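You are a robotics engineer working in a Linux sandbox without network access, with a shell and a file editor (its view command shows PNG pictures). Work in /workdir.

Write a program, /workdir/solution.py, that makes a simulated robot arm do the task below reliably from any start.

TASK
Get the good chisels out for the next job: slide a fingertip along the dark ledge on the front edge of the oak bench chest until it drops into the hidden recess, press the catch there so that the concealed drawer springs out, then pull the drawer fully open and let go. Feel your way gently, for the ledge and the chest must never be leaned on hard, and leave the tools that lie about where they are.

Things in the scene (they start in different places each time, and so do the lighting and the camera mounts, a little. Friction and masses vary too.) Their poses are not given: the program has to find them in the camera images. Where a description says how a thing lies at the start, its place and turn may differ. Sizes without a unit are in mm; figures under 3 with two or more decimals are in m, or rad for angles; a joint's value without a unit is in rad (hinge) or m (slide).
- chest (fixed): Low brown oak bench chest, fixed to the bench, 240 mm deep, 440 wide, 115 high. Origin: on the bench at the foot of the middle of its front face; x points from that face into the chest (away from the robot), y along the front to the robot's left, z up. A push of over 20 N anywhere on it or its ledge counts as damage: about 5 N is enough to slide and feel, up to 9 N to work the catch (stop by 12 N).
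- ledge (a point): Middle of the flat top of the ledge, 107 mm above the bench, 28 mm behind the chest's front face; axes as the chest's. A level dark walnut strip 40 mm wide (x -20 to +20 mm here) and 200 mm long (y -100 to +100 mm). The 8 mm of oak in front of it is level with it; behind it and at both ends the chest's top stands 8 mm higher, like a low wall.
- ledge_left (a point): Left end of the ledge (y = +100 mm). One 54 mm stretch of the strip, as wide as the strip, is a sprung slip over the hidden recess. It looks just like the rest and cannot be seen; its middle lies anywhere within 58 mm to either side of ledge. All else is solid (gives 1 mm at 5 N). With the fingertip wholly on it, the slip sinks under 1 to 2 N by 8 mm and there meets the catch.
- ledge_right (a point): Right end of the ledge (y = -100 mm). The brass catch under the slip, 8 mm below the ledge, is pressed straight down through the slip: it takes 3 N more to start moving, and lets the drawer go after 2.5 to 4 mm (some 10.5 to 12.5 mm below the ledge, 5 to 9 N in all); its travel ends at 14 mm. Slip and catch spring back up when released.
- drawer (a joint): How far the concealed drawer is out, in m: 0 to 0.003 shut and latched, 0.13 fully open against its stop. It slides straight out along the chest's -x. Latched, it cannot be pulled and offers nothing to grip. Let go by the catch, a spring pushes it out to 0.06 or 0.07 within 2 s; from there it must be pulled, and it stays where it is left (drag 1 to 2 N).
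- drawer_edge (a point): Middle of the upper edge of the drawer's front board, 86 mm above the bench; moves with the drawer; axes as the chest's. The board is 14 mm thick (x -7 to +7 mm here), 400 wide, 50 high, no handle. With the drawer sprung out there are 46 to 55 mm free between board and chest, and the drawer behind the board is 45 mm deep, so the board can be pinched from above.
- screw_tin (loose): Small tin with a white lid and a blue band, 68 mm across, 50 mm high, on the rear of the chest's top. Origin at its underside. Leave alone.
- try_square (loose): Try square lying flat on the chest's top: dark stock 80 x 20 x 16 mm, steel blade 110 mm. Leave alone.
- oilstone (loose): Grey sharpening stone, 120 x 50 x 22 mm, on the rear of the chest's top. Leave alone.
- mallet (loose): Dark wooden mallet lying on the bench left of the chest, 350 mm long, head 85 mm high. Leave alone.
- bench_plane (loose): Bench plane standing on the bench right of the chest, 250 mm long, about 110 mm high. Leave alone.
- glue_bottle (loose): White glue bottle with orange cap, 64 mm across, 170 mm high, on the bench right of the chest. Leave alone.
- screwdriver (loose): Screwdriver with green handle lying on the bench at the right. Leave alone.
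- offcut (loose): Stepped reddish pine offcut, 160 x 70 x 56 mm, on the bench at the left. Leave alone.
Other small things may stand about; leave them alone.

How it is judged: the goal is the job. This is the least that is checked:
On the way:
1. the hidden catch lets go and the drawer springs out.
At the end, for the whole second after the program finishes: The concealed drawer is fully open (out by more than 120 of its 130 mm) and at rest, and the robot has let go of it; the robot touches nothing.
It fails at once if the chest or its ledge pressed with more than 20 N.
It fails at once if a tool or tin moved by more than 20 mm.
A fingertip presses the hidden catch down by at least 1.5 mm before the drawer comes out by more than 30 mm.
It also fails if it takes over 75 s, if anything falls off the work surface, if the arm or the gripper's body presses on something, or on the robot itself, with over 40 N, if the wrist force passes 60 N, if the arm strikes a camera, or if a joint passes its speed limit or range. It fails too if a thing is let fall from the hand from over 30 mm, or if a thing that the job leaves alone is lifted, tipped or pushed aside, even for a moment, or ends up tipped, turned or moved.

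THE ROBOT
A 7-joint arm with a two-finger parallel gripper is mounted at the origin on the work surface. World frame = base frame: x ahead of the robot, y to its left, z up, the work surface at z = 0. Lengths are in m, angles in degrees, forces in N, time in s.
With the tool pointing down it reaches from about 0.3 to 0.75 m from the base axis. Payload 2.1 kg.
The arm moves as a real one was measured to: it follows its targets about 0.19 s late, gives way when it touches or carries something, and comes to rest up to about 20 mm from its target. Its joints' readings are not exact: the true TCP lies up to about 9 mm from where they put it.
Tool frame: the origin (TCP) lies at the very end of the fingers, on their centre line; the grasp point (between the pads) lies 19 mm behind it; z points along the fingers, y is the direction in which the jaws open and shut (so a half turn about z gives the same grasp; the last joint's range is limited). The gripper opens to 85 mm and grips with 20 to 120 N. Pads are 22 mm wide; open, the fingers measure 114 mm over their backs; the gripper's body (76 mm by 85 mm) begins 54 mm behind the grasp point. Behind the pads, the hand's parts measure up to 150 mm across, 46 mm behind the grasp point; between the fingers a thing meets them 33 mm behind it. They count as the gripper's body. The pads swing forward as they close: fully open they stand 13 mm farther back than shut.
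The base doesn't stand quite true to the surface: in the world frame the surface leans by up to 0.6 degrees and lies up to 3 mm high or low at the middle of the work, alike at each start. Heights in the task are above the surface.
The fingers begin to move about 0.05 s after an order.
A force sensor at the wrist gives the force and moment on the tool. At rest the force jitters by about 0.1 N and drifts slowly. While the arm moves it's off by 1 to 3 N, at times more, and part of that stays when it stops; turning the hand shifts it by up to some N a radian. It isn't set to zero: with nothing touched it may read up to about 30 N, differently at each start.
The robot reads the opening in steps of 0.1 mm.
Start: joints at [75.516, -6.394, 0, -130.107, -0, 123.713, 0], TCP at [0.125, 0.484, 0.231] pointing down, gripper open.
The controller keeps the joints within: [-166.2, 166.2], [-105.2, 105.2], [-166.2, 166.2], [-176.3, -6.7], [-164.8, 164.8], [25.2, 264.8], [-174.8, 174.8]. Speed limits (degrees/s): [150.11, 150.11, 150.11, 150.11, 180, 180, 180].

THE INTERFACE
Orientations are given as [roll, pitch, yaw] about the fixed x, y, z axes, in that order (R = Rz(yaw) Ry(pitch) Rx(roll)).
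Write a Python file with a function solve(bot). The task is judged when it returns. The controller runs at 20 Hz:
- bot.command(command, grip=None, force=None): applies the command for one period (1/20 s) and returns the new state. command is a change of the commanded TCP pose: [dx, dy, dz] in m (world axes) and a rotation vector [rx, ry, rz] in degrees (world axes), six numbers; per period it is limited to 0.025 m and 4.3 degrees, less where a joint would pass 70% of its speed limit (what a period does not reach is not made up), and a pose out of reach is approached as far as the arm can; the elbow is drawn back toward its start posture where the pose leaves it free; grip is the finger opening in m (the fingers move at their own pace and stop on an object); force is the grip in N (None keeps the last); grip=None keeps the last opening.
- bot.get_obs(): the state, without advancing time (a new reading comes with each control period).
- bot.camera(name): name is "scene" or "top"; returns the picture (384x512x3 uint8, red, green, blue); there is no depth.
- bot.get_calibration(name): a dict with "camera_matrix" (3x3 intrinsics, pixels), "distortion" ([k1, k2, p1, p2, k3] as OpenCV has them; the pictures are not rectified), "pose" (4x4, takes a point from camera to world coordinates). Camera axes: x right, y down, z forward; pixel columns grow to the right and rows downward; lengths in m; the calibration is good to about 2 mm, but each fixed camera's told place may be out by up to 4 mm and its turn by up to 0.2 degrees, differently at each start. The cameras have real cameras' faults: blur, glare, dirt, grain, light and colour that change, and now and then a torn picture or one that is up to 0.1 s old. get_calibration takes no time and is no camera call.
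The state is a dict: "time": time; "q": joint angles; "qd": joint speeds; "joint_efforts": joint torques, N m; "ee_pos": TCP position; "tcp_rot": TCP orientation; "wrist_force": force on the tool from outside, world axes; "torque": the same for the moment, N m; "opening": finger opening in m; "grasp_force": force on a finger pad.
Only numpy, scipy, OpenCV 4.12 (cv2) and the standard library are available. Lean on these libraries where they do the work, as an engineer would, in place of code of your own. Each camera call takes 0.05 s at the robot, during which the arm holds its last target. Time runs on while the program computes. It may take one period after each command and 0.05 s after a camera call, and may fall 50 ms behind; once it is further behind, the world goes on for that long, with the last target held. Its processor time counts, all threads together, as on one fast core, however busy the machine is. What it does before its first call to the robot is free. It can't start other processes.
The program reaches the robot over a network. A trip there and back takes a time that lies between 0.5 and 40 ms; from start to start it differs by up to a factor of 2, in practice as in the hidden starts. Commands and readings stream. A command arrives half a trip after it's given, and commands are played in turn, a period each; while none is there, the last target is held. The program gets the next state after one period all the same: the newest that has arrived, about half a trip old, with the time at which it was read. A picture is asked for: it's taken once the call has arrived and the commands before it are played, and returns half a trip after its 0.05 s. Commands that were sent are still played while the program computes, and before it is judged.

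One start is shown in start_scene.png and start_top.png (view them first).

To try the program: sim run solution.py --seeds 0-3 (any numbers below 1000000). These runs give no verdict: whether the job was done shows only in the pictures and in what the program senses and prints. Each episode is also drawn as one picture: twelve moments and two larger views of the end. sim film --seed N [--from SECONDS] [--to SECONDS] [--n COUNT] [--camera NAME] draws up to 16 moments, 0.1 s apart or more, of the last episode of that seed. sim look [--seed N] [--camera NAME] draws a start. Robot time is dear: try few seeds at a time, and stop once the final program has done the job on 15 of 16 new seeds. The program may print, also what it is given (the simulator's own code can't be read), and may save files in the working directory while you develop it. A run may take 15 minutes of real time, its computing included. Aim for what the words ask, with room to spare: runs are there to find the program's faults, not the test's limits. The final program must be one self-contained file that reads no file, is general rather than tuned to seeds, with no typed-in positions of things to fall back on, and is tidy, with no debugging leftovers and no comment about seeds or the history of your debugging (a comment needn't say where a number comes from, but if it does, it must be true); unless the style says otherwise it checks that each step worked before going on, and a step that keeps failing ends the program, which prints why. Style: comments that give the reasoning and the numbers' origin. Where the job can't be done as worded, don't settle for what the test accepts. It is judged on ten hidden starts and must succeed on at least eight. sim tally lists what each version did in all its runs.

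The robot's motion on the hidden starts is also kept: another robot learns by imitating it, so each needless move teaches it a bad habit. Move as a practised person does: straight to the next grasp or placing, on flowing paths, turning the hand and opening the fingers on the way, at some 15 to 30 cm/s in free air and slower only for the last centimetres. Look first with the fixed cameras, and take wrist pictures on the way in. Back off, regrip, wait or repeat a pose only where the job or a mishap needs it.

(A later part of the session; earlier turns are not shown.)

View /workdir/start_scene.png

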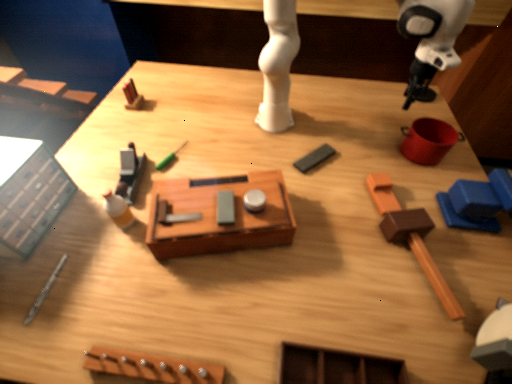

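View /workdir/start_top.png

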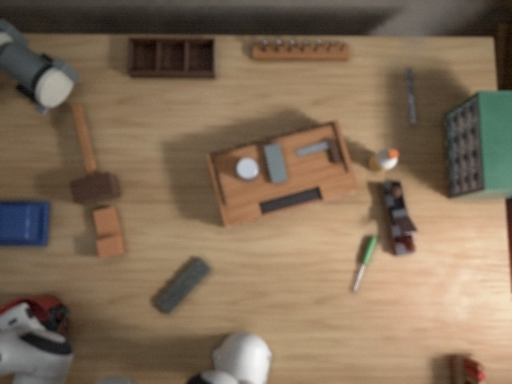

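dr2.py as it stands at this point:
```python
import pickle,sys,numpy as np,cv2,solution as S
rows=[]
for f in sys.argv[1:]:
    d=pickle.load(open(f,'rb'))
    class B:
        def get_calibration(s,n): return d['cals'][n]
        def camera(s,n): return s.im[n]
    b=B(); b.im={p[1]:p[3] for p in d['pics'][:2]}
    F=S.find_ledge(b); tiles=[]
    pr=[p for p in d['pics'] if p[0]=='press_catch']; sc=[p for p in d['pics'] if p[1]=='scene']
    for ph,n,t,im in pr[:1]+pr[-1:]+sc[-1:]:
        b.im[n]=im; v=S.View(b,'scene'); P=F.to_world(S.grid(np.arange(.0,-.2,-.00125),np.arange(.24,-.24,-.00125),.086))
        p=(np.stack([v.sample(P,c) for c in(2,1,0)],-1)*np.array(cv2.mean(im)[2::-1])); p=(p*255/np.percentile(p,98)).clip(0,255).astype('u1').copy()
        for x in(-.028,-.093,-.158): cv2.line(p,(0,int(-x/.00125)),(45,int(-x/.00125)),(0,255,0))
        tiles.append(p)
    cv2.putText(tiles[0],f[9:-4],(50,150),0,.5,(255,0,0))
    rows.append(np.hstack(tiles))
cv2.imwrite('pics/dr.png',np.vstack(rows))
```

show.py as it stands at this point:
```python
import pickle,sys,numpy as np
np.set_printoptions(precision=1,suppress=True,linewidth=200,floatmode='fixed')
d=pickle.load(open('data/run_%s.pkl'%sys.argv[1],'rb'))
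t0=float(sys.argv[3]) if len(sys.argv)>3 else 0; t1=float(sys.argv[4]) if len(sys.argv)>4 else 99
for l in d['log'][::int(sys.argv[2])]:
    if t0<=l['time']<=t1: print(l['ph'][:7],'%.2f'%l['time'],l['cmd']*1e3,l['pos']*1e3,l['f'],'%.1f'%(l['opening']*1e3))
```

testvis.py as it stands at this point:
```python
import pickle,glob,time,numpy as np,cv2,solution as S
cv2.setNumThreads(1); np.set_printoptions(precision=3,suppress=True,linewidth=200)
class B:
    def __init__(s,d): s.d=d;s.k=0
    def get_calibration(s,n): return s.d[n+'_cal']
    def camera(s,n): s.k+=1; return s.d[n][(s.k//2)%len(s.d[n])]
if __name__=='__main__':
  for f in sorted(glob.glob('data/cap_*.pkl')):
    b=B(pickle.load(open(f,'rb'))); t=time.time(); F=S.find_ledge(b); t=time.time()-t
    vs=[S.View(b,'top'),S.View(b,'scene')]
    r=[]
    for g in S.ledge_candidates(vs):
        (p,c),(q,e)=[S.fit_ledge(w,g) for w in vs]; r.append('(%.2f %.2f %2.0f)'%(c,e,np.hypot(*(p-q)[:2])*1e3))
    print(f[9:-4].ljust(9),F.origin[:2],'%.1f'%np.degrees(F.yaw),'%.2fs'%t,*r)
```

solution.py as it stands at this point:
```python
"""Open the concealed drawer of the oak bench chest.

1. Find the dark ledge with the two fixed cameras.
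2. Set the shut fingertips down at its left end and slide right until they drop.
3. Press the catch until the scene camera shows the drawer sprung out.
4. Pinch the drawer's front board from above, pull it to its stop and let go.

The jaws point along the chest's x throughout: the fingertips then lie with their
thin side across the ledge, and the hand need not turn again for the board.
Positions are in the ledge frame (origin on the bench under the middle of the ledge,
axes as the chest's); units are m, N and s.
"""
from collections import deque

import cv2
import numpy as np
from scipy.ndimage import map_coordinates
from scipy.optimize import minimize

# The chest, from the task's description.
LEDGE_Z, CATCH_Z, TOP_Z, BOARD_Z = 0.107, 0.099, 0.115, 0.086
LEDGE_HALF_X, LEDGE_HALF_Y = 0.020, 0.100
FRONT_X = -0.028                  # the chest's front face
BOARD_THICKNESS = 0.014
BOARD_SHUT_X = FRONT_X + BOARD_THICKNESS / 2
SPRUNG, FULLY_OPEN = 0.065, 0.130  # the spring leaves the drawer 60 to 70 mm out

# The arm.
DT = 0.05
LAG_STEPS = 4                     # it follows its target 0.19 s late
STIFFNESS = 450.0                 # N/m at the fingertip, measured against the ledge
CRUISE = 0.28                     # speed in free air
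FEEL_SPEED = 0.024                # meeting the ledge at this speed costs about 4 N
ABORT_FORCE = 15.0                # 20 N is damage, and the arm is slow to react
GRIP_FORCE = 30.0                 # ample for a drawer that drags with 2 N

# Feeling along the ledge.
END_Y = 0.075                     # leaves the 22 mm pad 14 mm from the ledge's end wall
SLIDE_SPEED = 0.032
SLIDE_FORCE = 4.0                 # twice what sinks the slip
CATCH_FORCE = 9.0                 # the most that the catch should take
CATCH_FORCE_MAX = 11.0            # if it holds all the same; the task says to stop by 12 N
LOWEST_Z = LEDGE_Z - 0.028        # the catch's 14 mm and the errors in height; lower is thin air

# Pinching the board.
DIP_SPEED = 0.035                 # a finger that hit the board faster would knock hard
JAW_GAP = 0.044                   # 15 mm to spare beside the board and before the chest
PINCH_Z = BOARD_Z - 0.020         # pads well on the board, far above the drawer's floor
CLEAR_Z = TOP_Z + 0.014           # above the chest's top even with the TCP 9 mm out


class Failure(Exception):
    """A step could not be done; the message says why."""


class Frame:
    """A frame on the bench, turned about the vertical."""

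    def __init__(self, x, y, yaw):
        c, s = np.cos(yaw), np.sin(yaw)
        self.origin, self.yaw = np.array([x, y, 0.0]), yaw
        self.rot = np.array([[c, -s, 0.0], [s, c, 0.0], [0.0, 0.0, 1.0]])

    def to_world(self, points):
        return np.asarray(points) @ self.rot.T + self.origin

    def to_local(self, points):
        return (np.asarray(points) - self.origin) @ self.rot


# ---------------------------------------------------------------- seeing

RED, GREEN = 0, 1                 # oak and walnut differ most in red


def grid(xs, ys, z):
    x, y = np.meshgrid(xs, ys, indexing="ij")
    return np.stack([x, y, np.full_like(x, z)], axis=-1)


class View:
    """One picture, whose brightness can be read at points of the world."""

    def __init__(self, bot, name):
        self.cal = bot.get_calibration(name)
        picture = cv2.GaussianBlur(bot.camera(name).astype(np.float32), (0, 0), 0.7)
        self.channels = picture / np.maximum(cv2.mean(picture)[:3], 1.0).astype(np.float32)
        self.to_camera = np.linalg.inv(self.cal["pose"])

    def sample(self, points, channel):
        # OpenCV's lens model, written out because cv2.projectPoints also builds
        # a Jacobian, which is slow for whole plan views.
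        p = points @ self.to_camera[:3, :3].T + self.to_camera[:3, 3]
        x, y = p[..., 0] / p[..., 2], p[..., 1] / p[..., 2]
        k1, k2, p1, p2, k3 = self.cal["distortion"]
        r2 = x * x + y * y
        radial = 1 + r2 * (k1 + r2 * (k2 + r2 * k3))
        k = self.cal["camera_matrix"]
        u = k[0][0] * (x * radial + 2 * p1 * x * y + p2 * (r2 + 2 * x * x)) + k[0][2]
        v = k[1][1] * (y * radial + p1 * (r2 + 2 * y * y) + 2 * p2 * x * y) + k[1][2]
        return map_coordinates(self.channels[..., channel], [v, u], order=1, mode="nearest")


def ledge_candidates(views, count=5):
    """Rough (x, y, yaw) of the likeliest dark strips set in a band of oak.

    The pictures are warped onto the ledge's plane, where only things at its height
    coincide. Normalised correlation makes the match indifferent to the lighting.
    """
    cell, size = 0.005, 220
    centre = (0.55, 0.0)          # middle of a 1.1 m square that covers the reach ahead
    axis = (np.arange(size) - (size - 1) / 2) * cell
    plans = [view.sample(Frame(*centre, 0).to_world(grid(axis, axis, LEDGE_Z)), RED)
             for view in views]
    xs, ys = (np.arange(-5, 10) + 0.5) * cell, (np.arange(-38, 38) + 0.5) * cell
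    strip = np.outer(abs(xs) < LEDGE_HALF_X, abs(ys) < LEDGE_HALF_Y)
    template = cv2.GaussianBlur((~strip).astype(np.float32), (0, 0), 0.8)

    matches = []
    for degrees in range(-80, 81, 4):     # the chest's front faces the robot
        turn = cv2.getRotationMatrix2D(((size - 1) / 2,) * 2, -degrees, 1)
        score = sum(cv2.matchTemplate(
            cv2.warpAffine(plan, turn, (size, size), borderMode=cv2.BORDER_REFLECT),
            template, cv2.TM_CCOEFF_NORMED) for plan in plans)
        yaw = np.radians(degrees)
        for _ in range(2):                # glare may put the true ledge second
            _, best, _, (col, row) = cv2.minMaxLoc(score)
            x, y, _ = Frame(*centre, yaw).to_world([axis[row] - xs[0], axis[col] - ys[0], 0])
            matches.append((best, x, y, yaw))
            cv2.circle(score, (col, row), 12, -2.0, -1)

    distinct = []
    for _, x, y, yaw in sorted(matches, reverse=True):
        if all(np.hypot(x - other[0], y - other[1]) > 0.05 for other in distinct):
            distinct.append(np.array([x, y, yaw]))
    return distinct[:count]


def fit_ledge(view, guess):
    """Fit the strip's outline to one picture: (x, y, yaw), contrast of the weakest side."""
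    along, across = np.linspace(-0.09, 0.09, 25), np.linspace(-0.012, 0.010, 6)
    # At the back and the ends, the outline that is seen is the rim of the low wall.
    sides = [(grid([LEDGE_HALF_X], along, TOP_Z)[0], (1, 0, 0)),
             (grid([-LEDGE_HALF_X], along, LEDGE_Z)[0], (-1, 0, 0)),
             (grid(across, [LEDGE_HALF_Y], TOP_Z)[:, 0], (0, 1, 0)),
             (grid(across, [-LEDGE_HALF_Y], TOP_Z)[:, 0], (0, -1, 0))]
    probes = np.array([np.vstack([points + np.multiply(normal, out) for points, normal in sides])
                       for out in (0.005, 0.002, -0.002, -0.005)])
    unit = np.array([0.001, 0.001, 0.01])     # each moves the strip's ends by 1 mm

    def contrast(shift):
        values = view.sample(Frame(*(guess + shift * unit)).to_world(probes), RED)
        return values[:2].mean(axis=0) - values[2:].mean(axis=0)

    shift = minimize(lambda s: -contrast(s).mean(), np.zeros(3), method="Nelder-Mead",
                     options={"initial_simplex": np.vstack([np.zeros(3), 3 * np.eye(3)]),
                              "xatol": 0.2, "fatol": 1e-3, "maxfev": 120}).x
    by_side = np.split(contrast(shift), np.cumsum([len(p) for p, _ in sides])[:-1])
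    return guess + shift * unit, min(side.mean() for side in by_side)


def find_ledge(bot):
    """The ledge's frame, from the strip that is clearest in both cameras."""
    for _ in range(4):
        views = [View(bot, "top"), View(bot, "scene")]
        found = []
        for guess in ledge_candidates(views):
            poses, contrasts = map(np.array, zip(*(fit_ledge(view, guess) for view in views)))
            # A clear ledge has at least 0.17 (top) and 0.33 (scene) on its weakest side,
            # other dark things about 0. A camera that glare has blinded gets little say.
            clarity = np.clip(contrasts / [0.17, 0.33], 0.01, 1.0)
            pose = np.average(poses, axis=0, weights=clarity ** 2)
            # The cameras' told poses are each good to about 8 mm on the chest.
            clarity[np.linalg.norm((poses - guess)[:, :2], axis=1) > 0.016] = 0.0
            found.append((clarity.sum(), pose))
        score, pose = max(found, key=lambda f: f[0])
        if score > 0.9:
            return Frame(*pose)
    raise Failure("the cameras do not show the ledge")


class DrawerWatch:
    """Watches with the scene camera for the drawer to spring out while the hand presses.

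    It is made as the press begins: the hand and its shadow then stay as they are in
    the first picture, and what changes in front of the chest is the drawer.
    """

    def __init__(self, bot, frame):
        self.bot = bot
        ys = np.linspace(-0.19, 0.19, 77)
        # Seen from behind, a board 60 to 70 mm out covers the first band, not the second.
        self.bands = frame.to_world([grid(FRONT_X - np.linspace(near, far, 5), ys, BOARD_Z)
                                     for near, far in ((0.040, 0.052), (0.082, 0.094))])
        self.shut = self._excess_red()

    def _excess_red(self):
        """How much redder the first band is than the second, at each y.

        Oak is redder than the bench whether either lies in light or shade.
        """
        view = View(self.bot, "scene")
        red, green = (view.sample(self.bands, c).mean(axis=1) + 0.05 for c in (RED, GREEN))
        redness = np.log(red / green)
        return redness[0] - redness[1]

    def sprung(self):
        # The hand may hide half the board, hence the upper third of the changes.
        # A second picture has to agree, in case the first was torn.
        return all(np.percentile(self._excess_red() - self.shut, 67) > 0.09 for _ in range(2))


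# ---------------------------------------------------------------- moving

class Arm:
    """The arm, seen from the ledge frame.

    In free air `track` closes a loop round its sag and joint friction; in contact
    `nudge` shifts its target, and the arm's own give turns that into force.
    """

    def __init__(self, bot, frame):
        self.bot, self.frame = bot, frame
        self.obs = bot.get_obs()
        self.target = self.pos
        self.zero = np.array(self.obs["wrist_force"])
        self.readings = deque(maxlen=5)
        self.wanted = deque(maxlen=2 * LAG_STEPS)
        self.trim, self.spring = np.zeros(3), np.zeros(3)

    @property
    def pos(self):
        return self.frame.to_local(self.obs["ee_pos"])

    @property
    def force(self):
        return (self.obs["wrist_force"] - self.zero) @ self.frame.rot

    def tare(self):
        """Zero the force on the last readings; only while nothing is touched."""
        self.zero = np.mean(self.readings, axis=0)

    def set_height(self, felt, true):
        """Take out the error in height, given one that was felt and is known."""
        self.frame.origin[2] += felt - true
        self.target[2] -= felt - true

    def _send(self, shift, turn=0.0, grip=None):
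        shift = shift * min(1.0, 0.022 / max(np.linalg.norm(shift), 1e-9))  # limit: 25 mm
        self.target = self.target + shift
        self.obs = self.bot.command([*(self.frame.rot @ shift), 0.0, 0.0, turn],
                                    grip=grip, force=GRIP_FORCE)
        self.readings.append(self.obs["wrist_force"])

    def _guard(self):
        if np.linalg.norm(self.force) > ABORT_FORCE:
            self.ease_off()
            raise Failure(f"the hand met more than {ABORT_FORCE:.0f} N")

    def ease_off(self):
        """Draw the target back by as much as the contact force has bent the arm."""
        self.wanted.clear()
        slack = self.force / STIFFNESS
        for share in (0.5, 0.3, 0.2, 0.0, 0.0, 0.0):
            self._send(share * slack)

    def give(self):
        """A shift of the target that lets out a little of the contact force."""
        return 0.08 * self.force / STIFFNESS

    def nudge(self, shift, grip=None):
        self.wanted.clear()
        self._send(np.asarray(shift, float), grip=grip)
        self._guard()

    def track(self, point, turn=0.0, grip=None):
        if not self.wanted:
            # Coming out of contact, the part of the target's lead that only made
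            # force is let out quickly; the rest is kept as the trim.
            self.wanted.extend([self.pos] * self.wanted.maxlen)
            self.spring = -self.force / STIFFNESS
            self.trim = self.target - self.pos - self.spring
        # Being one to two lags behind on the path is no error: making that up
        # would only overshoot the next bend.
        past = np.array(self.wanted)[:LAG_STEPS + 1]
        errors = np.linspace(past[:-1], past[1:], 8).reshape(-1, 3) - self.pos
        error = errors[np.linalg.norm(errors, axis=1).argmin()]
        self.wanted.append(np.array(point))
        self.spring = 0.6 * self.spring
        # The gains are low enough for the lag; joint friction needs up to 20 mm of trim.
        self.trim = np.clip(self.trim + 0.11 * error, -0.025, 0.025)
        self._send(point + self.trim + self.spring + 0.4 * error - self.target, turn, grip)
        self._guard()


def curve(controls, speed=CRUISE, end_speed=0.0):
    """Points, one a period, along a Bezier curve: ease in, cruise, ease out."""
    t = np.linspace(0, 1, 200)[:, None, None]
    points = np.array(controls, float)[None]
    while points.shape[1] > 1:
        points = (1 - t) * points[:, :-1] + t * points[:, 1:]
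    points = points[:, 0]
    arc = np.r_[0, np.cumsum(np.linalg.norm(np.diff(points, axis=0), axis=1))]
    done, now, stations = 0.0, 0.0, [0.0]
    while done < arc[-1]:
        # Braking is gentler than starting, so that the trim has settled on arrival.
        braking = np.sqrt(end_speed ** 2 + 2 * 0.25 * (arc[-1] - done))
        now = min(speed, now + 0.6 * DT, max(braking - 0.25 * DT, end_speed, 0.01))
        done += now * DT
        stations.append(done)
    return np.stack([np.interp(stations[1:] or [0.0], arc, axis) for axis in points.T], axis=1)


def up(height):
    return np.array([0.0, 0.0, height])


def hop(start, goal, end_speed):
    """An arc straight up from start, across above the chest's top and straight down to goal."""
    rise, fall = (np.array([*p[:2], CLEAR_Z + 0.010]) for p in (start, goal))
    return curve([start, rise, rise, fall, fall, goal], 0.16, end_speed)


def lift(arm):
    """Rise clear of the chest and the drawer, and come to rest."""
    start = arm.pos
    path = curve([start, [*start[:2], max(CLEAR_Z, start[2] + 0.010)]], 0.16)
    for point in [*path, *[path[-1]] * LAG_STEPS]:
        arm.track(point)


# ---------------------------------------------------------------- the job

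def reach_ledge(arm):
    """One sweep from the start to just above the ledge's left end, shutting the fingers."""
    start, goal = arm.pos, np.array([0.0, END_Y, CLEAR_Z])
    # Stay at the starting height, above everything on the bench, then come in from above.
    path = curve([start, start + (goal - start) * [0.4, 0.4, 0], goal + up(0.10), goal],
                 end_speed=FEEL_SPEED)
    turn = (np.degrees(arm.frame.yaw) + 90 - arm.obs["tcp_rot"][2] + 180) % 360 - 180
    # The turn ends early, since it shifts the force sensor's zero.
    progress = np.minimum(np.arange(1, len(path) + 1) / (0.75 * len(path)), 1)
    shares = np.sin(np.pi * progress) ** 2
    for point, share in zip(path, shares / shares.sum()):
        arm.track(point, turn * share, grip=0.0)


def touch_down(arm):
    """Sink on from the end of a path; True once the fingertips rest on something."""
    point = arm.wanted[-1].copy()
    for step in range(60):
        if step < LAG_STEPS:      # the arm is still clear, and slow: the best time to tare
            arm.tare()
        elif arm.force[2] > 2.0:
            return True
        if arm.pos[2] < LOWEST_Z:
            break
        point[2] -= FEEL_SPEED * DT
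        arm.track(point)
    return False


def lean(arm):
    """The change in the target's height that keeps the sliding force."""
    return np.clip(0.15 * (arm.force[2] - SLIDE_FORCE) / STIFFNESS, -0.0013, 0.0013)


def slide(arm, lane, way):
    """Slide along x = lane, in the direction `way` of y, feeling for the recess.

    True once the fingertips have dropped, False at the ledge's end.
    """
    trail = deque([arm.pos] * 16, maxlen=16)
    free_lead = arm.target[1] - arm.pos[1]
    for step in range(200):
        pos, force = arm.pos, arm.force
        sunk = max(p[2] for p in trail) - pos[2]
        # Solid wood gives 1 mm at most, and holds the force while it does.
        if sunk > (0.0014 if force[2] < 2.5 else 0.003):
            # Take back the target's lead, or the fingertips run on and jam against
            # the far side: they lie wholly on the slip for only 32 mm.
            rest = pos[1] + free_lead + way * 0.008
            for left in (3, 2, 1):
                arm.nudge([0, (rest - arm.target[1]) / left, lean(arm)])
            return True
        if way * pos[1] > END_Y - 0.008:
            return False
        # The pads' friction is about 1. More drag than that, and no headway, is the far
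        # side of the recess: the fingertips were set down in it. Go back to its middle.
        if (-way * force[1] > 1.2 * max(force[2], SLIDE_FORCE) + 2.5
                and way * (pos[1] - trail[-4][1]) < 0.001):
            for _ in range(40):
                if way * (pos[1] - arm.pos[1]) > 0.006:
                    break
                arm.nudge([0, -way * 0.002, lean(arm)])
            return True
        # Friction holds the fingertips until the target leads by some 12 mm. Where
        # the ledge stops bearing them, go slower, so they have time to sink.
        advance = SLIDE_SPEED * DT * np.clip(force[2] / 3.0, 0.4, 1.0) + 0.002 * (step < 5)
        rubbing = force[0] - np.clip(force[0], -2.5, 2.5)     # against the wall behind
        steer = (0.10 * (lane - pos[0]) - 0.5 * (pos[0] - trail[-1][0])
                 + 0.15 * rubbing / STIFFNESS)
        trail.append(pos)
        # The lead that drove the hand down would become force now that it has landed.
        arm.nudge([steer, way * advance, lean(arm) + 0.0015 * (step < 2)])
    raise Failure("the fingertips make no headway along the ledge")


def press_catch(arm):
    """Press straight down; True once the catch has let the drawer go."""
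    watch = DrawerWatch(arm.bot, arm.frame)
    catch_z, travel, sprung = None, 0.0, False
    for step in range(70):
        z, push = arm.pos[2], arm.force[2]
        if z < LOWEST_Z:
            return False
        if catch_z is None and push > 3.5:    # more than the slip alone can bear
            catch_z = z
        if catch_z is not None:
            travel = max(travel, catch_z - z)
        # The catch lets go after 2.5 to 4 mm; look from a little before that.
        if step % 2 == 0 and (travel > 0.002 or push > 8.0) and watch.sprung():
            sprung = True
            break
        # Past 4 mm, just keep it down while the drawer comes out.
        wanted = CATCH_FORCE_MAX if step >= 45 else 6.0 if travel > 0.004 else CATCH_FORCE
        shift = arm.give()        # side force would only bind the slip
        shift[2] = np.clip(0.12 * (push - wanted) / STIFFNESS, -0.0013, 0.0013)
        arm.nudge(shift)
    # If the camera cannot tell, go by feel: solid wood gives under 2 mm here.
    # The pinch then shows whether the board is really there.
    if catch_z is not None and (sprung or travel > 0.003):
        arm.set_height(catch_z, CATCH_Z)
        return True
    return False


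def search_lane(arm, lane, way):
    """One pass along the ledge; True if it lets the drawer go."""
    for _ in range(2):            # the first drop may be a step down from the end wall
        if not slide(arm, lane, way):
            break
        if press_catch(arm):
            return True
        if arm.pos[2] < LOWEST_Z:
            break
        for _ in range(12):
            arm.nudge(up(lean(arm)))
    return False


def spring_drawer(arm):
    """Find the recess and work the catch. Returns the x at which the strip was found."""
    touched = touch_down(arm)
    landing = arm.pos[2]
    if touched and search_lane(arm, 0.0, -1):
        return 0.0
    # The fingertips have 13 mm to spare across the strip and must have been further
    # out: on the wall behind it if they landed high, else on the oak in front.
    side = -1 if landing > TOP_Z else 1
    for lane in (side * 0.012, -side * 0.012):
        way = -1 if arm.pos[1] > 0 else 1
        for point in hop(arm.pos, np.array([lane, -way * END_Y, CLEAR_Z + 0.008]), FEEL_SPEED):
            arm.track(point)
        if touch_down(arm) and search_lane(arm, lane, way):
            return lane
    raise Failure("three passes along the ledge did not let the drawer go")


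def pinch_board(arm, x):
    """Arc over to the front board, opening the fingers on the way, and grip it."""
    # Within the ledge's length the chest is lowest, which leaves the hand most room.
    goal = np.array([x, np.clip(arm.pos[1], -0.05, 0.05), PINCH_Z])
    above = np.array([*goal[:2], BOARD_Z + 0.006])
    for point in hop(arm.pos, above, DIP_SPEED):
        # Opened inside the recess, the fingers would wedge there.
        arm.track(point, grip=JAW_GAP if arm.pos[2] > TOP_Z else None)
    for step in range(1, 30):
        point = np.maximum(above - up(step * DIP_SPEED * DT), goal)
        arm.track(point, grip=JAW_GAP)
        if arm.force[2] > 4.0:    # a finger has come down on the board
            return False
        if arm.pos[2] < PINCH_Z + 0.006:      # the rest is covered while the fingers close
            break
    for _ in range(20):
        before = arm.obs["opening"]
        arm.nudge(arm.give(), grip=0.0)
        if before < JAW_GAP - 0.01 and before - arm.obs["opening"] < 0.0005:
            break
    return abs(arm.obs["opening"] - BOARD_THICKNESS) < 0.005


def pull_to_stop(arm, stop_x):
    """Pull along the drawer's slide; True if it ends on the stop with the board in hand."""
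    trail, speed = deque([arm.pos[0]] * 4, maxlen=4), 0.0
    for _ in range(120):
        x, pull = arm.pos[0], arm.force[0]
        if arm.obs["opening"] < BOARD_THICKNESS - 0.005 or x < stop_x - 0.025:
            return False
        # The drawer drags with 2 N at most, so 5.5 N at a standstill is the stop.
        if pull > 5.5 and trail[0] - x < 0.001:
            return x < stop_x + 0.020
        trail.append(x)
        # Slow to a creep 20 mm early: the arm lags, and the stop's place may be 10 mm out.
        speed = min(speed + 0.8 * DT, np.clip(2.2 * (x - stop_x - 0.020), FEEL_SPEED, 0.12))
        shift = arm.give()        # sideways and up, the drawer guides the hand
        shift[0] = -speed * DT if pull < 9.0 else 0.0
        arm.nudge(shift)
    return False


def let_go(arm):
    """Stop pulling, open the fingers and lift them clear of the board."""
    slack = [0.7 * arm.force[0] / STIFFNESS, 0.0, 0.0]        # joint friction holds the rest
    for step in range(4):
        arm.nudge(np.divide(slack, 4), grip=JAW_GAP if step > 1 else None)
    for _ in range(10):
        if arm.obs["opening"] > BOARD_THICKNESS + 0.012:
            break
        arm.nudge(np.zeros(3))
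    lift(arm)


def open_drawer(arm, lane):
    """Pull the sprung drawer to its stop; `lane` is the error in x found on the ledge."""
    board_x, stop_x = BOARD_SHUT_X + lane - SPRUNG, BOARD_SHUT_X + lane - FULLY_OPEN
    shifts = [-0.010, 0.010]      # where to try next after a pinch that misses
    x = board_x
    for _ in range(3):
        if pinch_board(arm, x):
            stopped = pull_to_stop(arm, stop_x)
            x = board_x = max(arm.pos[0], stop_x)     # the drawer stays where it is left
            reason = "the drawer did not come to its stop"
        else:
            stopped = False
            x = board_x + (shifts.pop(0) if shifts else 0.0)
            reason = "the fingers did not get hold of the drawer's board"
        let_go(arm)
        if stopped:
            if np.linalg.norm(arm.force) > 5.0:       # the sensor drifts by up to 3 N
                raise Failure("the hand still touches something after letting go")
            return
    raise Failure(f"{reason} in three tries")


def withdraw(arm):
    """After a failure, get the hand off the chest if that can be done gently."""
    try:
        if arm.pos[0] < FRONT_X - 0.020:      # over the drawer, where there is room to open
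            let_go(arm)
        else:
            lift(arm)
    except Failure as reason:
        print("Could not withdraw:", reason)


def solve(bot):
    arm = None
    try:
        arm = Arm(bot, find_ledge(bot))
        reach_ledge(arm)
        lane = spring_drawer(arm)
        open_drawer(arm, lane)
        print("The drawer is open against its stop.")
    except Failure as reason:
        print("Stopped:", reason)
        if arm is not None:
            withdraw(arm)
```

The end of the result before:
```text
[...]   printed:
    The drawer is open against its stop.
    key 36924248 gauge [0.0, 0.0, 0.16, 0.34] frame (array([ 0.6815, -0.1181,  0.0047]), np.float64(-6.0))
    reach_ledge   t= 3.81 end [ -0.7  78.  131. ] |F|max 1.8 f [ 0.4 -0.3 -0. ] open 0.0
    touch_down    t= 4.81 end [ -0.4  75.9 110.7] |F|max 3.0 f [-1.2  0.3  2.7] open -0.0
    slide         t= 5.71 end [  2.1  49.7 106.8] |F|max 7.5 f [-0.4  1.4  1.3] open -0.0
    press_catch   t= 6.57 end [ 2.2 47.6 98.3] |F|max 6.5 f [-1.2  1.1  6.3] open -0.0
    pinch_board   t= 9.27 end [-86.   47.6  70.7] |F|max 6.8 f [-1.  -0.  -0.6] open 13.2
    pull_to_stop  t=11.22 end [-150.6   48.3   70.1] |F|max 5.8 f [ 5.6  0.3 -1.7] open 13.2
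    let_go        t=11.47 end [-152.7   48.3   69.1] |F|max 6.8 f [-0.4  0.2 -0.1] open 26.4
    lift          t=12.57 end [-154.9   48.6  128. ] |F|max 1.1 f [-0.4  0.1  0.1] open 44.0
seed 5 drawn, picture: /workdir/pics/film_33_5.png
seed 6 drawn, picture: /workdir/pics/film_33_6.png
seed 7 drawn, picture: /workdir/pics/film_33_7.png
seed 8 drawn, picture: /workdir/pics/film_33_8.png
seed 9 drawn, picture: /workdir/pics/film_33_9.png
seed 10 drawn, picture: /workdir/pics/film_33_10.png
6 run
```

```bash
cd /workdir; python3 dr2.py data/run_{34256223,37061191,33095547,36460269,34169431,36924248}.pkl
```

View /workdir/pics/dr.png

View /workdir/pics/film_33_5.png

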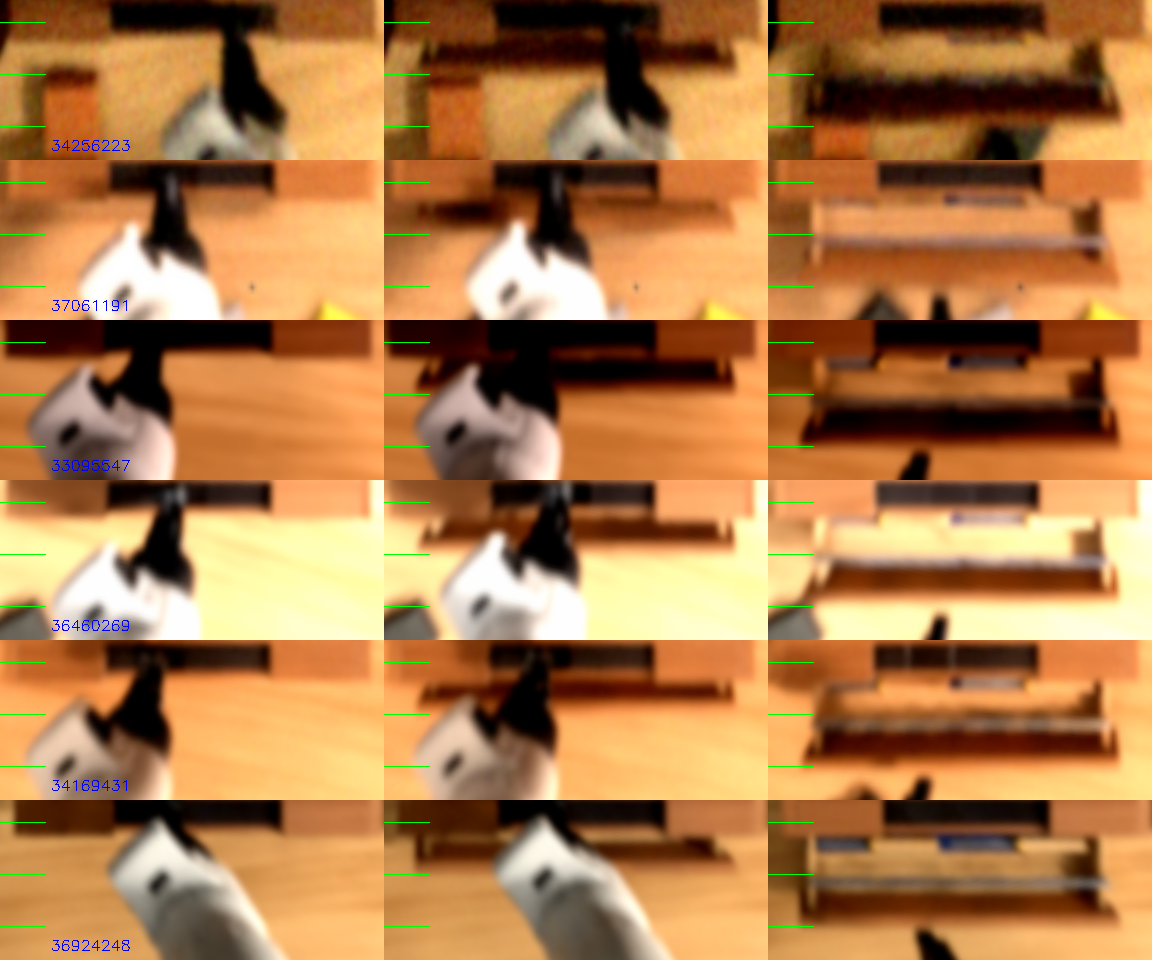

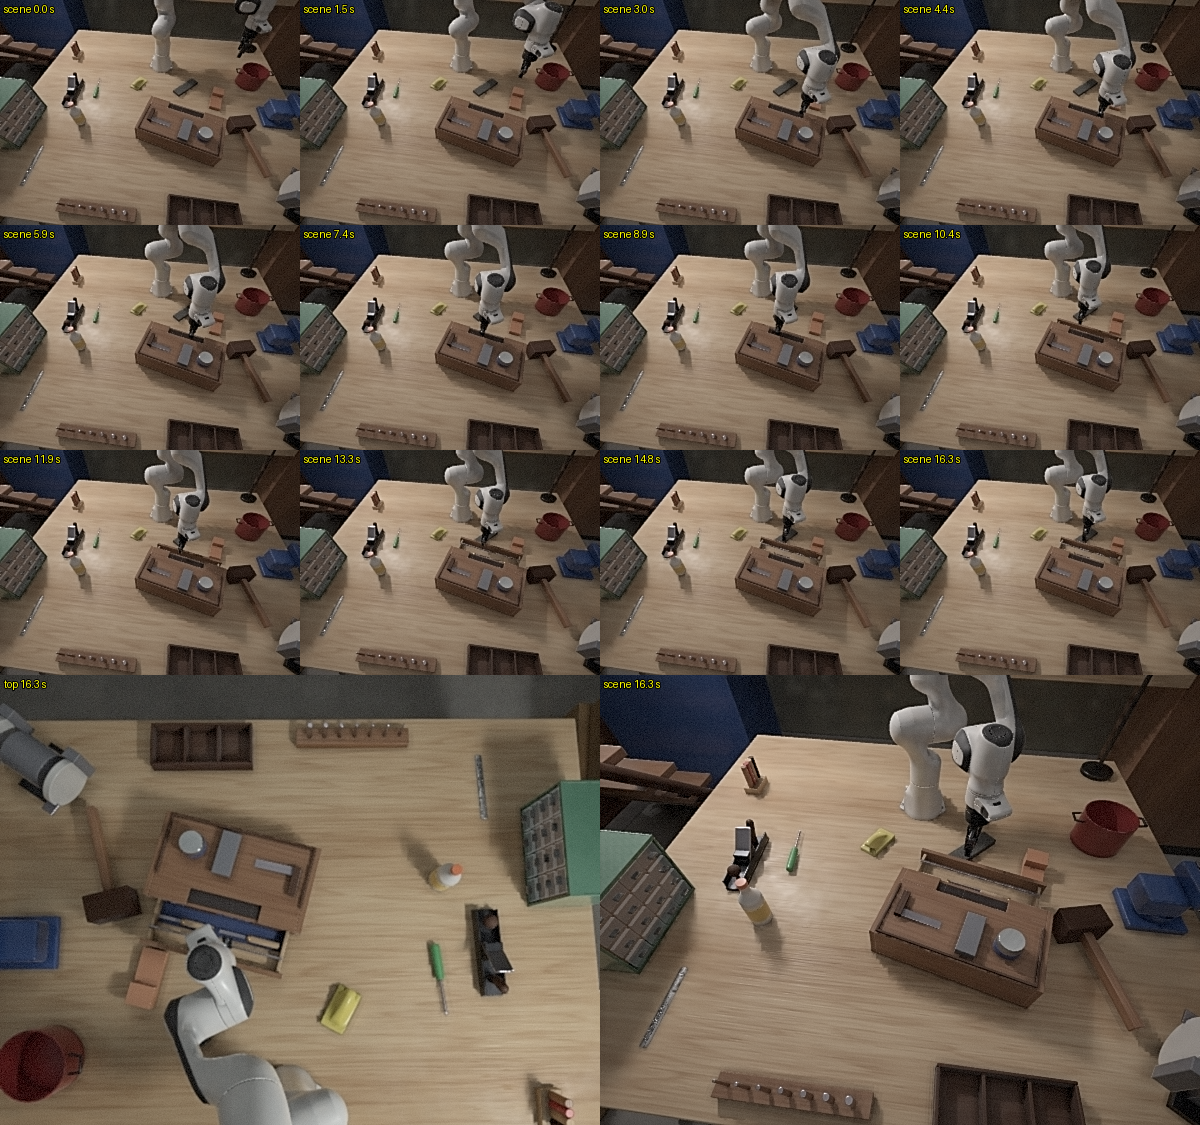

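```bash
cd /workdir; cat > inj.sh <<'E'
# usage: inj.sh name seed dx dy 'extra python'
cat solution.py wrap.txt > f_$1.py
cat >> f_$1.py <<P
_fl = find_ledge
def find_ledge(bot):
    f=_fl(bot); p=f.to_world([$3,$4,0]); return Frame(p[0],p[1],f.yaw)
$5
P
echo "=== $1"; sim run f_$1.py --seeds $2 | grep -v -e drawn -e '^1 run'; rm f_$1.py
E
bash inj.sh rearwall 6 0.017 0 ''; bash inj.sh frontoak 7 -0.020 0 ''; bash inj.sh endwall 9 0 0.022 ''; bash inj.sh onslip 10 0 -0.028 ''; bash inj.sh blind_miss 8 0 0 'DrawerWatch.sprung=lambda s: False
SPRUNG=0.044'
```

```text
=== rearwall
seed 6: ran (21.96 s, 0.05 s of it while the program computed)
  peaks (forces smoothed over 0.04 s; joint_speed as a share of its limit): {'wrist_N': 11.89, 'joint_speed': 0.25}
  printed:
    The drawer is open against its stop.
    key 37061191 gauge [0.03, 0.21, 0.41] frame (array([0.5693, 0.0304, 0.0014]), np.float64(-1.0))
    reach_ledge   t= 3.15 end [ -0.8  77.3 132.4] |F|max 1.9 f [-0.1  0.6  0.1] open 0.0
    touch_down    t= 3.95 end [  2.4  77.3 117.1] |F|max 8.0 f [-4.5 -1.1  6.5] open -0.0
    slide         t= 8.70 end [ -0.5 -67.6 118.3] |F|max 9.2 f [-0.   4.1  4.5] open -0.0
    spring_drawer t= 9.25 end [ -1.7 -72.6 138.8] |F|max 6.0 f [-0.1 -0.3  0.7] open 0.0
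    touch_down    t=10.75 end [-14.9 -74.8 109.5] |F|max 3.5 f [-1.8 -0.1  3. ] open -0.0
    slide         t=13.75 end [-13.8  13.1 102.2] |F|max 6.5 f [ 0.2 -0.1  1. ] open 0.0
    press_catch   t=14.45 end [-13.6  13.2  95.1] |F|max 14.0 f [-4.6  1.5 11.1] open -0.0
    pinch_board   t=17.16 end [-98.3  13.7  70.5] |F|max 11.6 f [-0.5 -0.9 -1.5] open 13.2
    pull_to_stop  t=19.21 end [-167.    14.6   70.1] |F|max 6.3 f [ 5.5  0.3 -2.9] open 13.2
    let_go        t=19.46 end [-169.    14.6   69. ] |F|max 7.1 f [-0.4 -0.3 -0.5] open 26.6
    lift          t=20.56 end [-170.2   14.3  126.1] |F|max 1.7 f [-0.5 -0.  -0.2] open 44.0
=== frontoak
seed 7: ran (38.03 s, 0.26 s of it while the program computed)
  peaks (forces smoothed over 0.04 s; joint_speed as a share of its limit): {'wrist_N': 11.41, 'joint_speed': 0.3}
  printed:
    Stopped: three passes along the ledge did not let the drawer go
    key 33095547 gauge [0.0, 0.0, 0.0, 0.0, 0.0, 0.0, 0.0, 0.0, 0.0, 0.0, 0.01, 0.0, 0.0, 0.0, 0.0, 0.0, 0.0, -0.0, 0.0, 0.0, 0.0, -0.0, -0.0, 0.0, 0.0, 0.0, -0.0, 0.01, 0.01, 0.01, 0.01, 0.0, 0.01, 0.01, 0.01, 0.01, 0.01, 0.01, 0.01, 0.01, 0.01, 0.01, 0.01, 0.01, 0.01, 0.01, 0.01, 0.01, 0.01, 0.01, 0.01, 0.01, 0.01, 0.0, 0.01] frame (array([0.6072, 0.0386, 0.    ]), np.float64(8.9))
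    reach_ledge   t= 3.33 end [ -0.3  77.7 132.5] |F|max 2.0 f [ 0.  -0.  -0.4] open 0.0
    touch_down    t= 4.42 end [  2.9  75.9 109.1] |F|max 8.5 f [-0.9  0.6  8.4] open 0.0
    slide         t= 9.22 end [  0.9 -67.8 110.6] |F|max 8.1 f [-0.1  4.5  3.8] open -0.0
    spring_drawer t= 9.82 end [ 10.8 -72.3 132.1] |F|max 5.8 f [0.  0.2 0.9] open 0.0
    touch_down    t=11.32 end [  9.8 -74.5 109.8] |F|max 4.1 f [-1.9  0.2  3.6] open -0.0
    slide         t=14.78 end [  9.9  23.9 104.8] |F|max 8.3 f [ 1.2 -1.2  1.4] open -0.0
    press_catch   t=19.71 end [  9.8  23.9 102.5] |F|max 11.0 f [-0.3 -0.  11. ] open -0.0
    search_lane   t=20.31 end [  9.9  23.9 102.8] |F|max 10.9 f [ 1.1 -0.1  4.8] open -0.0
    slide         t=22.61 end [ 10.1  38.9 102.6] |F|max 9.7 f [1.2 6.3 4.7] open -0.0
    press_catch   t=27.60 end [ 10.   35.8 102.4] |F|max 11.0 f [-0.8  0.1 10.9] open -0.0
    search_lane   t=28.20 end [ 10.   35.9 102.5] |F|max 11.1 f [-0.1 -0.2  7.4] open -0.0
    spring_drawer t=29.05 end [ -6.6  69.5 143. ] |F|max 6.9 f [-0.3  0.5  0.2] open 0.0
    touch_down    t=30.85 end [-12.5  75.2 102.3] |F|max 11.8 f [-3.4 -1.  11.2] open -0.0
    slide         t=35.75 end [-11.7 -67.1 103.9] |F|max 8.3 f [-1.3  5.6  4. ] open -0.0
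    lift          t=36.55 end [ -7.9 -69.3 126. ] |F|max 7.1 f [ 0.5 -0.4  0.1] open 0.0
=== endwall
seed 9: ran (20.06 s, 0.15 s of it while the program computed)
  peaks (forces smoothed over 0.04 s; joint_speed as a share of its limit): {'wrist_N': 10.65, 'joint_speed': 0.31}
  printed:
    The drawer is open against its stop.
    key 34169431 gauge [0.01, 0.01, 0.01, 0.01, 0.01, 0.01, 0.01, 0.01, 0.01, 0.01, 0.01, 0.01, 0.01, 0.01, 0.01, 0.01, 0.01, 0.01, 0.01, 0.01, 0.01, 0.01, 0.01, 0.01, 0.01, 0.01, 0.01, 0.01, 0.01, 0.01, 0.03, 0.61, 0.85] frame (array([0.5911, 0.0893, 0.0017]), np.float64(11.2))
    reach_ledge   t= 3.10 end [ -0.4  77.5 133.9] |F|max 1.9 f [-0.   0.2 -0.6] open 0.0
    touch_down    t= 3.90 end [  2.9  77.2 116.5] |F|max 9.1 f [-4.7 -0.4  7.9] open -0.0
    slide         t= 4.65 end [  1.9  47.6 112. ] |F|max 8.1 f [-0.  -0.2  0.4] open 0.0
    press_catch   t= 9.70 end [ -0.2  45.6 106.1] |F|max 11.0 f [-0.1  0.1 11. ] open -0.0
    search_lane   t=10.30 end [-1.000e-01  4.570e+01  1.075e+02] |F|max 11.0 f [ 0.4 -0.2  5.2] open -0.0
    slide         t=11.50 end [ -4.6   6.9 105. ] |F|max 5.3 f [0.  0.2 1.4] open 0.0
    press_catch   t=12.65 end [-6.   6.  94.9] |F|max 10.1 f [-2.5 -0.   9.8] open 0.0
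    pinch_board   t=15.30 end [-86.    5.9  70.7] |F|max 10.4 f [-0.5 -0.5 -0.1] open 13.5
    pull_to_stop  t=17.30 end [-151.6    6.4   70.4] |F|max 6.1 f [ 5.9 -0.2 -1.4] open 13.3
    let_go        t=17.55 end [-153.8    6.    69.2] |F|max 7.0 f [-0.5 -0.3  0.6] open 26.7
    lift          t=18.65 end [-155.6    6.1  128.3] |F|max 1.3 f [-0.1  0.1  0.2] open 44.0
=== onslip
seed 10: ran (16.02 s)
  peaks (forces smoothed over 0.04 s; joint_speed as a share of its limit): {'wrist_N': 10.2, 'joint_speed': 0.26}
  printed:
    The drawer is open against its stop.
    key 36924248 gauge [0.0, 0.01, 0.35, 0.37] frame (array([ 0.6786, -0.1459,  0.0044]), np.float64(-6.0))
    reach_ledge   t= 3.80 end [ -1.   78.4 132.1] |F|max 1.9 f [ 0.1 -0.5  0.3] open 0.0
    touch_down    t= 5.20 end [ -0.9  76.  103.6] |F|max 5.1 f [-2.6  0.9  4.3] open -0.0
    slide         t= 7.50 end [  2.1  67.2 103.6] |F|max 10.6 f [-0.6 -2.4  3.1] open -0.0
    press_catch   t= 8.56 end [ 2.7 77.2 97.3] |F|max 8.4 f [-2.2 -0.8  8.1] open -0.0
    pinch_board   t=11.31 end [-85.9  50.1  70.6] |F|max 8.8 f [-1.4 -0.1  0.6] open 13.3
    pull_to_stop  t=13.26 end [-150.7   50.8   70.1] |F|max 6.0 f [ 5.7  0.2 -1.8] open 13.3
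    let_go        t=13.51 end [-152.7   50.7   69.1] |F|max 6.8 f [-0.7  0.3  0.1] open 26.7
    lift          t=14.61 end [-155.1   51.   128.7] |F|max 1.4 f [-0.3  0.1 -0.2] open 44.0
=== blind_miss
seed 8: ran (14.43 s, 0.07 s of it while the program computed)
  peaks (forces smoothed over 0.04 s; joint_speed as a share of its limit): {'wrist_N': 11.02, 'joint_speed': 0.33}
  printed:
    Stopped: the hand met more than 15 N
    key 36460269 gauge [] frame (array([ 0.5992, -0.0083,  0.0033]), np.float64(17.4))
    reach_ledge   t= 3.27 end [ -0.4  78.2 133.8] |F|max 1.9 f [ 0.6 -0.1 -0.5] open 0.0
    touch_down    t= 4.42 end [  3.3  75.5 108.7] |F|max 4.1 f [-1.1  0.3  4. ] open -0.0
    slide         t= 6.53 end [ -1.7  11.4 104.4] |F|max 7.3 f [-0.   0.4  1.2] open 0.0
    press_catch   t=10.07 end [-2.1 11.1 95.8] |F|max 11.7 f [-0.7  0.4 10.9] open -0.0
    pinch_board   t=12.18 end [-65.9  13.3  94.9] |F|max 23.5 f [-0.4  0.6 -0. ] open 44.0
    let_go        t=12.38 end [-62.7  14.3 115.6] |F|max 1.5 f [0.  0.  1.2] open 44.0
    lift          t=13.03 end [-64.3  15.1 128.7] |F|max 1.0 f [ 0.2 -0.2  0.2] open 44.0
```

```bash
cd /workdir; python3 show.py 36460269 1 11.3 12.0; python3 - <<'E'
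s=open('solution.py').read()
def rep(a,b,new):
    global s
    i=s.index(a); j=s.index(b,i); s=s[:i]+new+s[j:]
def sub(a,b):
    global s
    assert a in s,a
    s=s.replace(a,b)
sub('''        if np.linalg.norm(self.force) > ABORT_FORCE:
''','''        # Two readings running: a single high one is a tap that is already over.
        if all(np.linalg.norm(f - self.zero) > ABORT_FORCE for f in list(self.readings)[-2:]):
''')
rep('def press_catch','def search_lane','''def press_catch(arm):
    """Press straight down; True once the catch has let the drawer go."""
    watch = DrawerWatch(arm.bot, arm.frame)
    catch_z, travel = None, 0.0
    for limit in (CATCH_FORCE, CATCH_FORCE_MAX):
        held = 0
        for step in range(60):
            z, push = arm.pos[2], arm.force[2]
            if z < LOWEST_Z:
                return False
            if catch_z is None and push > 3.5:        # more than the slip alone can bear
                catch_z = z
            if catch_z is not None:
                travel = max(travel, catch_z - z)
            # The catch lets go after 2.5 to 4 mm; look from a little before that.
            if step % 2 == 0 and (travel > 0.002 or push > 8.0) and watch.sprung():
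                arm.set_height(catch_z, CATCH_Z)
                return True
            held += push > limit - 0.7
            if held > 5:
                break
            # Quickly through the slip, then at 6 N/s, and slower still once the catch is
            # down: it gives way as it lets go, and the hand should not hit bottom.
            pace = 0.0013 if catch_z is None else 0.0007 if travel < 0.003 else 0.0003
            shift = arm.give()    # side force would only bind the slip
            shift[2] = np.clip(0.2 * (push - limit) / STIFFNESS, -pace, 0.0013)
            arm.nudge(shift)
        # If the camera cannot tell, go by feel: solid wood gives under 2 mm here.
        # The pinch then shows whether the board is really there.
        if travel > (0.004 if limit < CATCH_FORCE_MAX else 0.003):
            arm.set_height(catch_z, CATCH_Z)
            return True
    return False


''')
sub('''    # The fingertips have 13 mm to spare across the strip and must have been further
    # out: on the wall behind it if they landed high, else on the oak in front.
    side = -1 if landing > TOP_Z else 1
    for lane in (side * 0.012, -side * 0.012):''','''    # The fingertips have about 11 mm to spare either way across the strip and must have
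    # been further out: on the wall behind it if they landed high (the ledge is felt at
    # 107 to 111 mm), else on the oak in front.
    side = -1 if landing > TOP_Z - 0.002 else 1
    for lane in (side * 0.016, -side * 0.016):''')
open('solution.py','w').write(s)
E
bash inj.sh frontoak 7 -0.020 0 ''; bash inj.sh blind_miss 8 0 0 'DrawerWatch.sprung=lambda s: False
SPRUNG=0.044'
```

```bash
cd /workdir; cat > stress.py <<'E'
import pickle,glob,numpy as np,cv2,solution as S
from testvis import B
rng=np.random.default_rng(1); res={}
for f in sorted(glob.glob('data/cap_*.pkl')):
    d=pickle.load(open(f,'rb')); F=S.find_ledge(B(d))
    for kind in('glare_top','glare_scene','dirt_top','dirt_scene','dark_both','tear'):
      for rep in range(2):
        e=dict(d)
        for n in('top','scene'):
            cal=d[n+'_cal']; P=F.to_world([rng.uniform(-.03,.03),rng.uniform(-.12,.12),.107]); q=np.linalg.inv(cal['pose'])@np.r_[P,1]; u=cal['camera_matrix']@(q[:3]/q[2])
            Y,X=np.mgrid[:384,:512]; r=rng.uniform(10,35); m=np.exp(-((X-u[0])**2+(Y-u[1])**2)/2/r**2)[...,None]; ims=[]
            for k,im in enumerate(d[n]):
                im=im.astype('f4')
                if kind=='glare_'+n: im=im+m*rng.uniform(100,200)
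                if kind=='dirt_'+n: im=im*(1-.8*m)+.8*m*70
                if kind=='dark_both': im=im*.25+rng.normal(0,3,im.shape)
                if kind=='tear' and k==0 and n==('top','scene')[rep]: im[int(u[1]):]=np.roll(im[int(u[1]):],8,1)
                ims.append(im.clip(0,255).astype('u1'))
            e[n]=ims
        try:
            G=S.find_ledge(B(e)); err=np.r_[F.to_local(G.origin)[:2]*1e3,np.degrees(G.yaw-F.yaw)]
        except S.Failure: err=np.full(3,np.nan)
        res.setdefault(kind,[]).append(err)
        if not np.all(abs(err)<[5,7,2]): print(f,kind,err)
for k,v in res.items():
    v=abs(np.array(v)); print(k,'fail',np.isnan(v[:,0]).sum(),'max',np.nanmax(v,0),'mean',np.nanmean(v,0))
E
python3 stress.py
```

```text
pinch_b 11.32 [-65.4   9.6  94.9] [-74.0  14.8 101.8] [0.0 0.0 0.2] 44.0
pinch_b 11.38 [-64.6   9.3  93.4] [-73.7  14.6  99.2] [ 0.0 -0.4  0.0] 44.0
pinch_b 11.43 [-63.8   9.0  91.5] [-73.4  14.4  96.9] [-0.2  0.4  0.1] 44.0
pinch_b 11.47 [-63.0   8.7  89.7] [-73.1  14.3  94.9] [-0.0  0.0 -0.0] 44.0
pinch_b 11.53 [-62.2   8.4  88.1] [-72.6  14.1  93.2] [ 0.2 -0.2  0.1] 44.0
pinch_b 11.57 [-61.6   8.2  86.3] [-72.1  13.8  91.7] [-0.1  0.1  0.2] 44.0
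pinch_b 11.62 [-61.0   8.0  84.6] [-71.3  13.5  90.4] [0.2 0.2 0.2] 44.0
pinch_b 11.68 [-60.6   7.8  82.7] [-70.6  13.2  89.0] [ 0.0 -0.1  0.4] 44.0
pinch_b 11.72 [-60.3   7.7  80.8] [-69.9  12.9  87.6] [0.0 0.2 0.5] 44.0
pinch_b 11.78 [-60.1   7.6  78.8] [-69.2  12.7  86.0] [-0.1 -0.0  0.7] 44.0
pinch_b 11.82 [-59.9   7.5  76.9] [-68.6  12.4  84.4] [-0.2 -0.1  0.5] 44.0
pinch_b 11.88 [-59.7   7.5  75.0] [-68.2  12.2  82.8] [-4.1  3.2 22.9] 44.0
pinch_b 11.93 [-63.6  10.5  96.4] [-66.7  12.2  83.5] [0.3 0.2 1.4] 44.0
pinch_b 11.97 [-66.3  12.6 111.7] [-66.5  12.3  83.2] [-0.7  0.7  5.7] 44.0
=== frontoak
seed 7: ran (29.27 s, 0.09 s of it while the program computed)
  peaks (forces smoothed over 0.04 s; joint_speed as a share of its limit): {'wrist_N': 12.2, 'joint_speed': 0.3}
  printed:
    Stopped: three passes along the ledge did not let the drawer go
    key 33095547 gauge [0.0, 0.0, 0.0, -0.0, -0.0, 0.0, -0.0, -0.0, 0.0, 0.01, 0.01, 0.01, 0.0, 0.0, 0.0, 0.01, 0.01, 0.0] frame (array([0.6072, 0.0386, 0.    ]), np.float64(8.9))
    reach_ledge   t= 3.24 end [ -0.3  77.8 132.6] |F|max 2.5 f [ 0.1 -0.3 -0.2] open 0.0
    touch_down    t= 4.34 end [  3.   75.9 109.1] |F|max 8.4 f [-1.2  0.9  8.2] open 0.0
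    slide         t= 9.14 end [  1.  -67.5 110.6] |F|max 7.9 f [0.3 4.3 4. ] open -0.0
    spring_drawer t= 9.79 end [ 14.4 -72.5 135.2] |F|max 6.0 f [0.2 0.6 0.2] open 0.0
    touch_down    t=11.29 end [ 14.6 -74.7 109.7] |F|max 4.1 f [-1.8  0.1  3.7] open -0.0
    slide         t=14.69 end [ 12.3  24.3 104.2] |F|max 8.2 f [ 0.1 -0.1  0.7] open 0.0
    press_catch   t=16.51 end [ 11.7  24.5 102.4] |F|max 10.9 f [-1.   0.6 10.8] open -0.0
    search_lane   t=17.16 end [ 11.8  24.6 102.7] |F|max 10.9 f [0.  0.1 4.8] open -0.0
    slide         t=19.46 end [ 12.1  38.9 102.5] |F|max 9.3 f [-0.1  5.9  4.9] open -0.0
    press_catch   t=21.37 end [ 12.   34.8 102.3] |F|max 11.7 f [-1.6  0.7 11.6] open -0.0
    search_lane   t=22.02 end [ 12.   34.8 102.5] |F|max 12.1 f [-1.2  0.6  7.6] open -0.0
    spring_drawer t=22.92 end [-15.5  71.5 141.5] |F|max 6.9 f [-0.5  0.5 -0.1] open 0.0
    touch_down    t=24.77 end [-16.5  75.3 100.9] |F|max 3.2 f [-0.9 -0.4  3. ] open -0.0
    slide         t=26.07 end [-18.4  45.   95. ] |F|max 6.4 f [-1.6  0.6  1. ] open -0.0
    press_catch   t=26.82 end [-19.2  43.8  78.6] |F|max 8.0 f [-3.2 -0.3  7.4] open -0.0
    lift          t=27.87 end [-18.4  43.9 132.1] |F|max 7.3 f [ 0.4 -0.5  0.4] open 0.0
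=== blind_miss
seed 8: ran (18.18 s, 0.07 s of it while the program computed)
  peaks (forces smoothed over 0.04 s; joint_speed as a share of its limit): {'wrist_N': 15.93, 'joint_speed': 0.33}
  printed:
    Stopped: the fingers did not get hold of the drawer's board in three tries
    key 36460269 gauge [] frame (array([ 0.5992, -0.0083,  0.0033]), np.float64(17.4))
    reach_ledge   t= 3.27 end [ -0.4  78.2 133.8] |F|max 1.9 f [ 0.6 -0.1 -0.5] open 0.0
    touch_down    t= 4.42 end [  3.3  75.5 108.7] |F|max 4.1 f [-1.1  0.3  4. ] open -0.0
    slide         t= 6.53 end [ -1.7  11.4 104.4] |F|max 7.3 f [-0.   0.4  1.2] open 0.0
    press_catch   t= 8.07 end [-1.8 10.8 96. ] |F|max 11.2 f [-2.8  0.9  9.7] open -0.0
    pinch_board   t= 9.88 end [-68.1  11.9  82.9] |F|max 11.5 f [-2.5  0.9 11.2] open 44.0
    let_go        t=10.07 end [-66.4  11.8  83. ] |F|max 11.5 f [-5.2  2.1  9.6] open 44.0
    lift          t=11.07 end [-69.   12.6 135.4] |F|max 10.9 f [-0.3 -0.1  0.1] open 44.0
    pinch_board   t=12.62 end [-76.5  13.   74.6] |F|max 18.1 f [-4.3  4.2 17.1] open 44.0
    let_go        t=12.82 end [-74.5  13.4  74.8] |F|max 6.6 f [-0.8  1.1  5. ] open 44.0
    lift          t=13.88 end [-74.6  13.2 130.9] |F|max 5.3 f [0.1 0.2 0.4] open 44.0
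    pinch_board   t=14.93 end [-59.1  13.2  98.4] |F|max 9.6 f [-5.2  1.2  8. ] open 44.0
    let_go        t=15.12 end [-59.1  13.2  98.4] |F|max 9.8 f [-5.5  1.7  7.9] open 44.0
    lift          t=15.97 end [-60.3  13.2 131.9] |F|max 10.0 f [-0.2  0.1  0.3] open 44.0
    let_go        t=16.18 end [-62.2  13.9 130.3] |F|max 0.3 f [-0.2  0.   0.2] open 44.0
    lift          t=16.77 end [-62.8  14.2 137.4] |F|max 0.7 f [-0.1  0.5  0.5] open 44.0
```

```text
data/cap_0.pkl glare_top [nan nan nan]
data/cap_0.pkl glare_scene [nan nan nan]
data/cap_0.pkl tear [ -4.755 -11.762  -0.008]
data/cap_1.pkl glare_top [nan nan nan]
data/cap_33427825.pkl glare_top [nan nan nan]
data/cap_33427825.pkl glare_top [nan nan nan]
data/cap_34256223.pkl glare_top [ 129.92  -670.383   88.605]
data/cap_34256223.pkl glare_top [ 129.92  -670.383   88.605]
data/cap_34256223.pkl glare_scene [ 129.92  -670.383   88.605]
data/cap_34330998.pkl glare_top [nan nan nan]
data/cap_34330998.pkl tear [ 4.797 -7.726  0.076]
data/cap_34497424.pkl glare_top [nan nan nan]
data/cap_34497424.pkl glare_scene [nan nan nan]
data/cap_34497424.pkl glare_scene [nan nan nan]
data/cap_34497424.pkl tear [ -3.015 -12.615  -0.534]
data/cap_35657077.pkl glare_top [nan nan nan]
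data/cap_36460269.pkl glare_top [nan nan nan]
data/cap_36460269.pkl glare_top [nan nan nan]
data/cap_36460269.pkl dirt_top [nan nan nan]
data/cap_36460269.pkl tear [ -3.119 -11.913   0.275]
glare_top fail 9 max [129.92  670.383  88.605] mean [10.081 50.112  6.729]
glare_scene fail 3 max [129.92  670.383  88.605] mean [ 4.326 20.685  2.818]
dirt_top fail 1 max [2.661 2.817 0.307] mean [0.669 0.649 0.122]
dirt_scene fail 0 max [3.246 2.978 0.283] mean [0.823 0.69  0.136]
dark_both fail 0 max [0.809 1.097 0.634] mean [0.193 0.376 0.163]
tear fail 0 max [ 4.797 12.615  0.7  ] mean [0.823 1.595 0.124]
```

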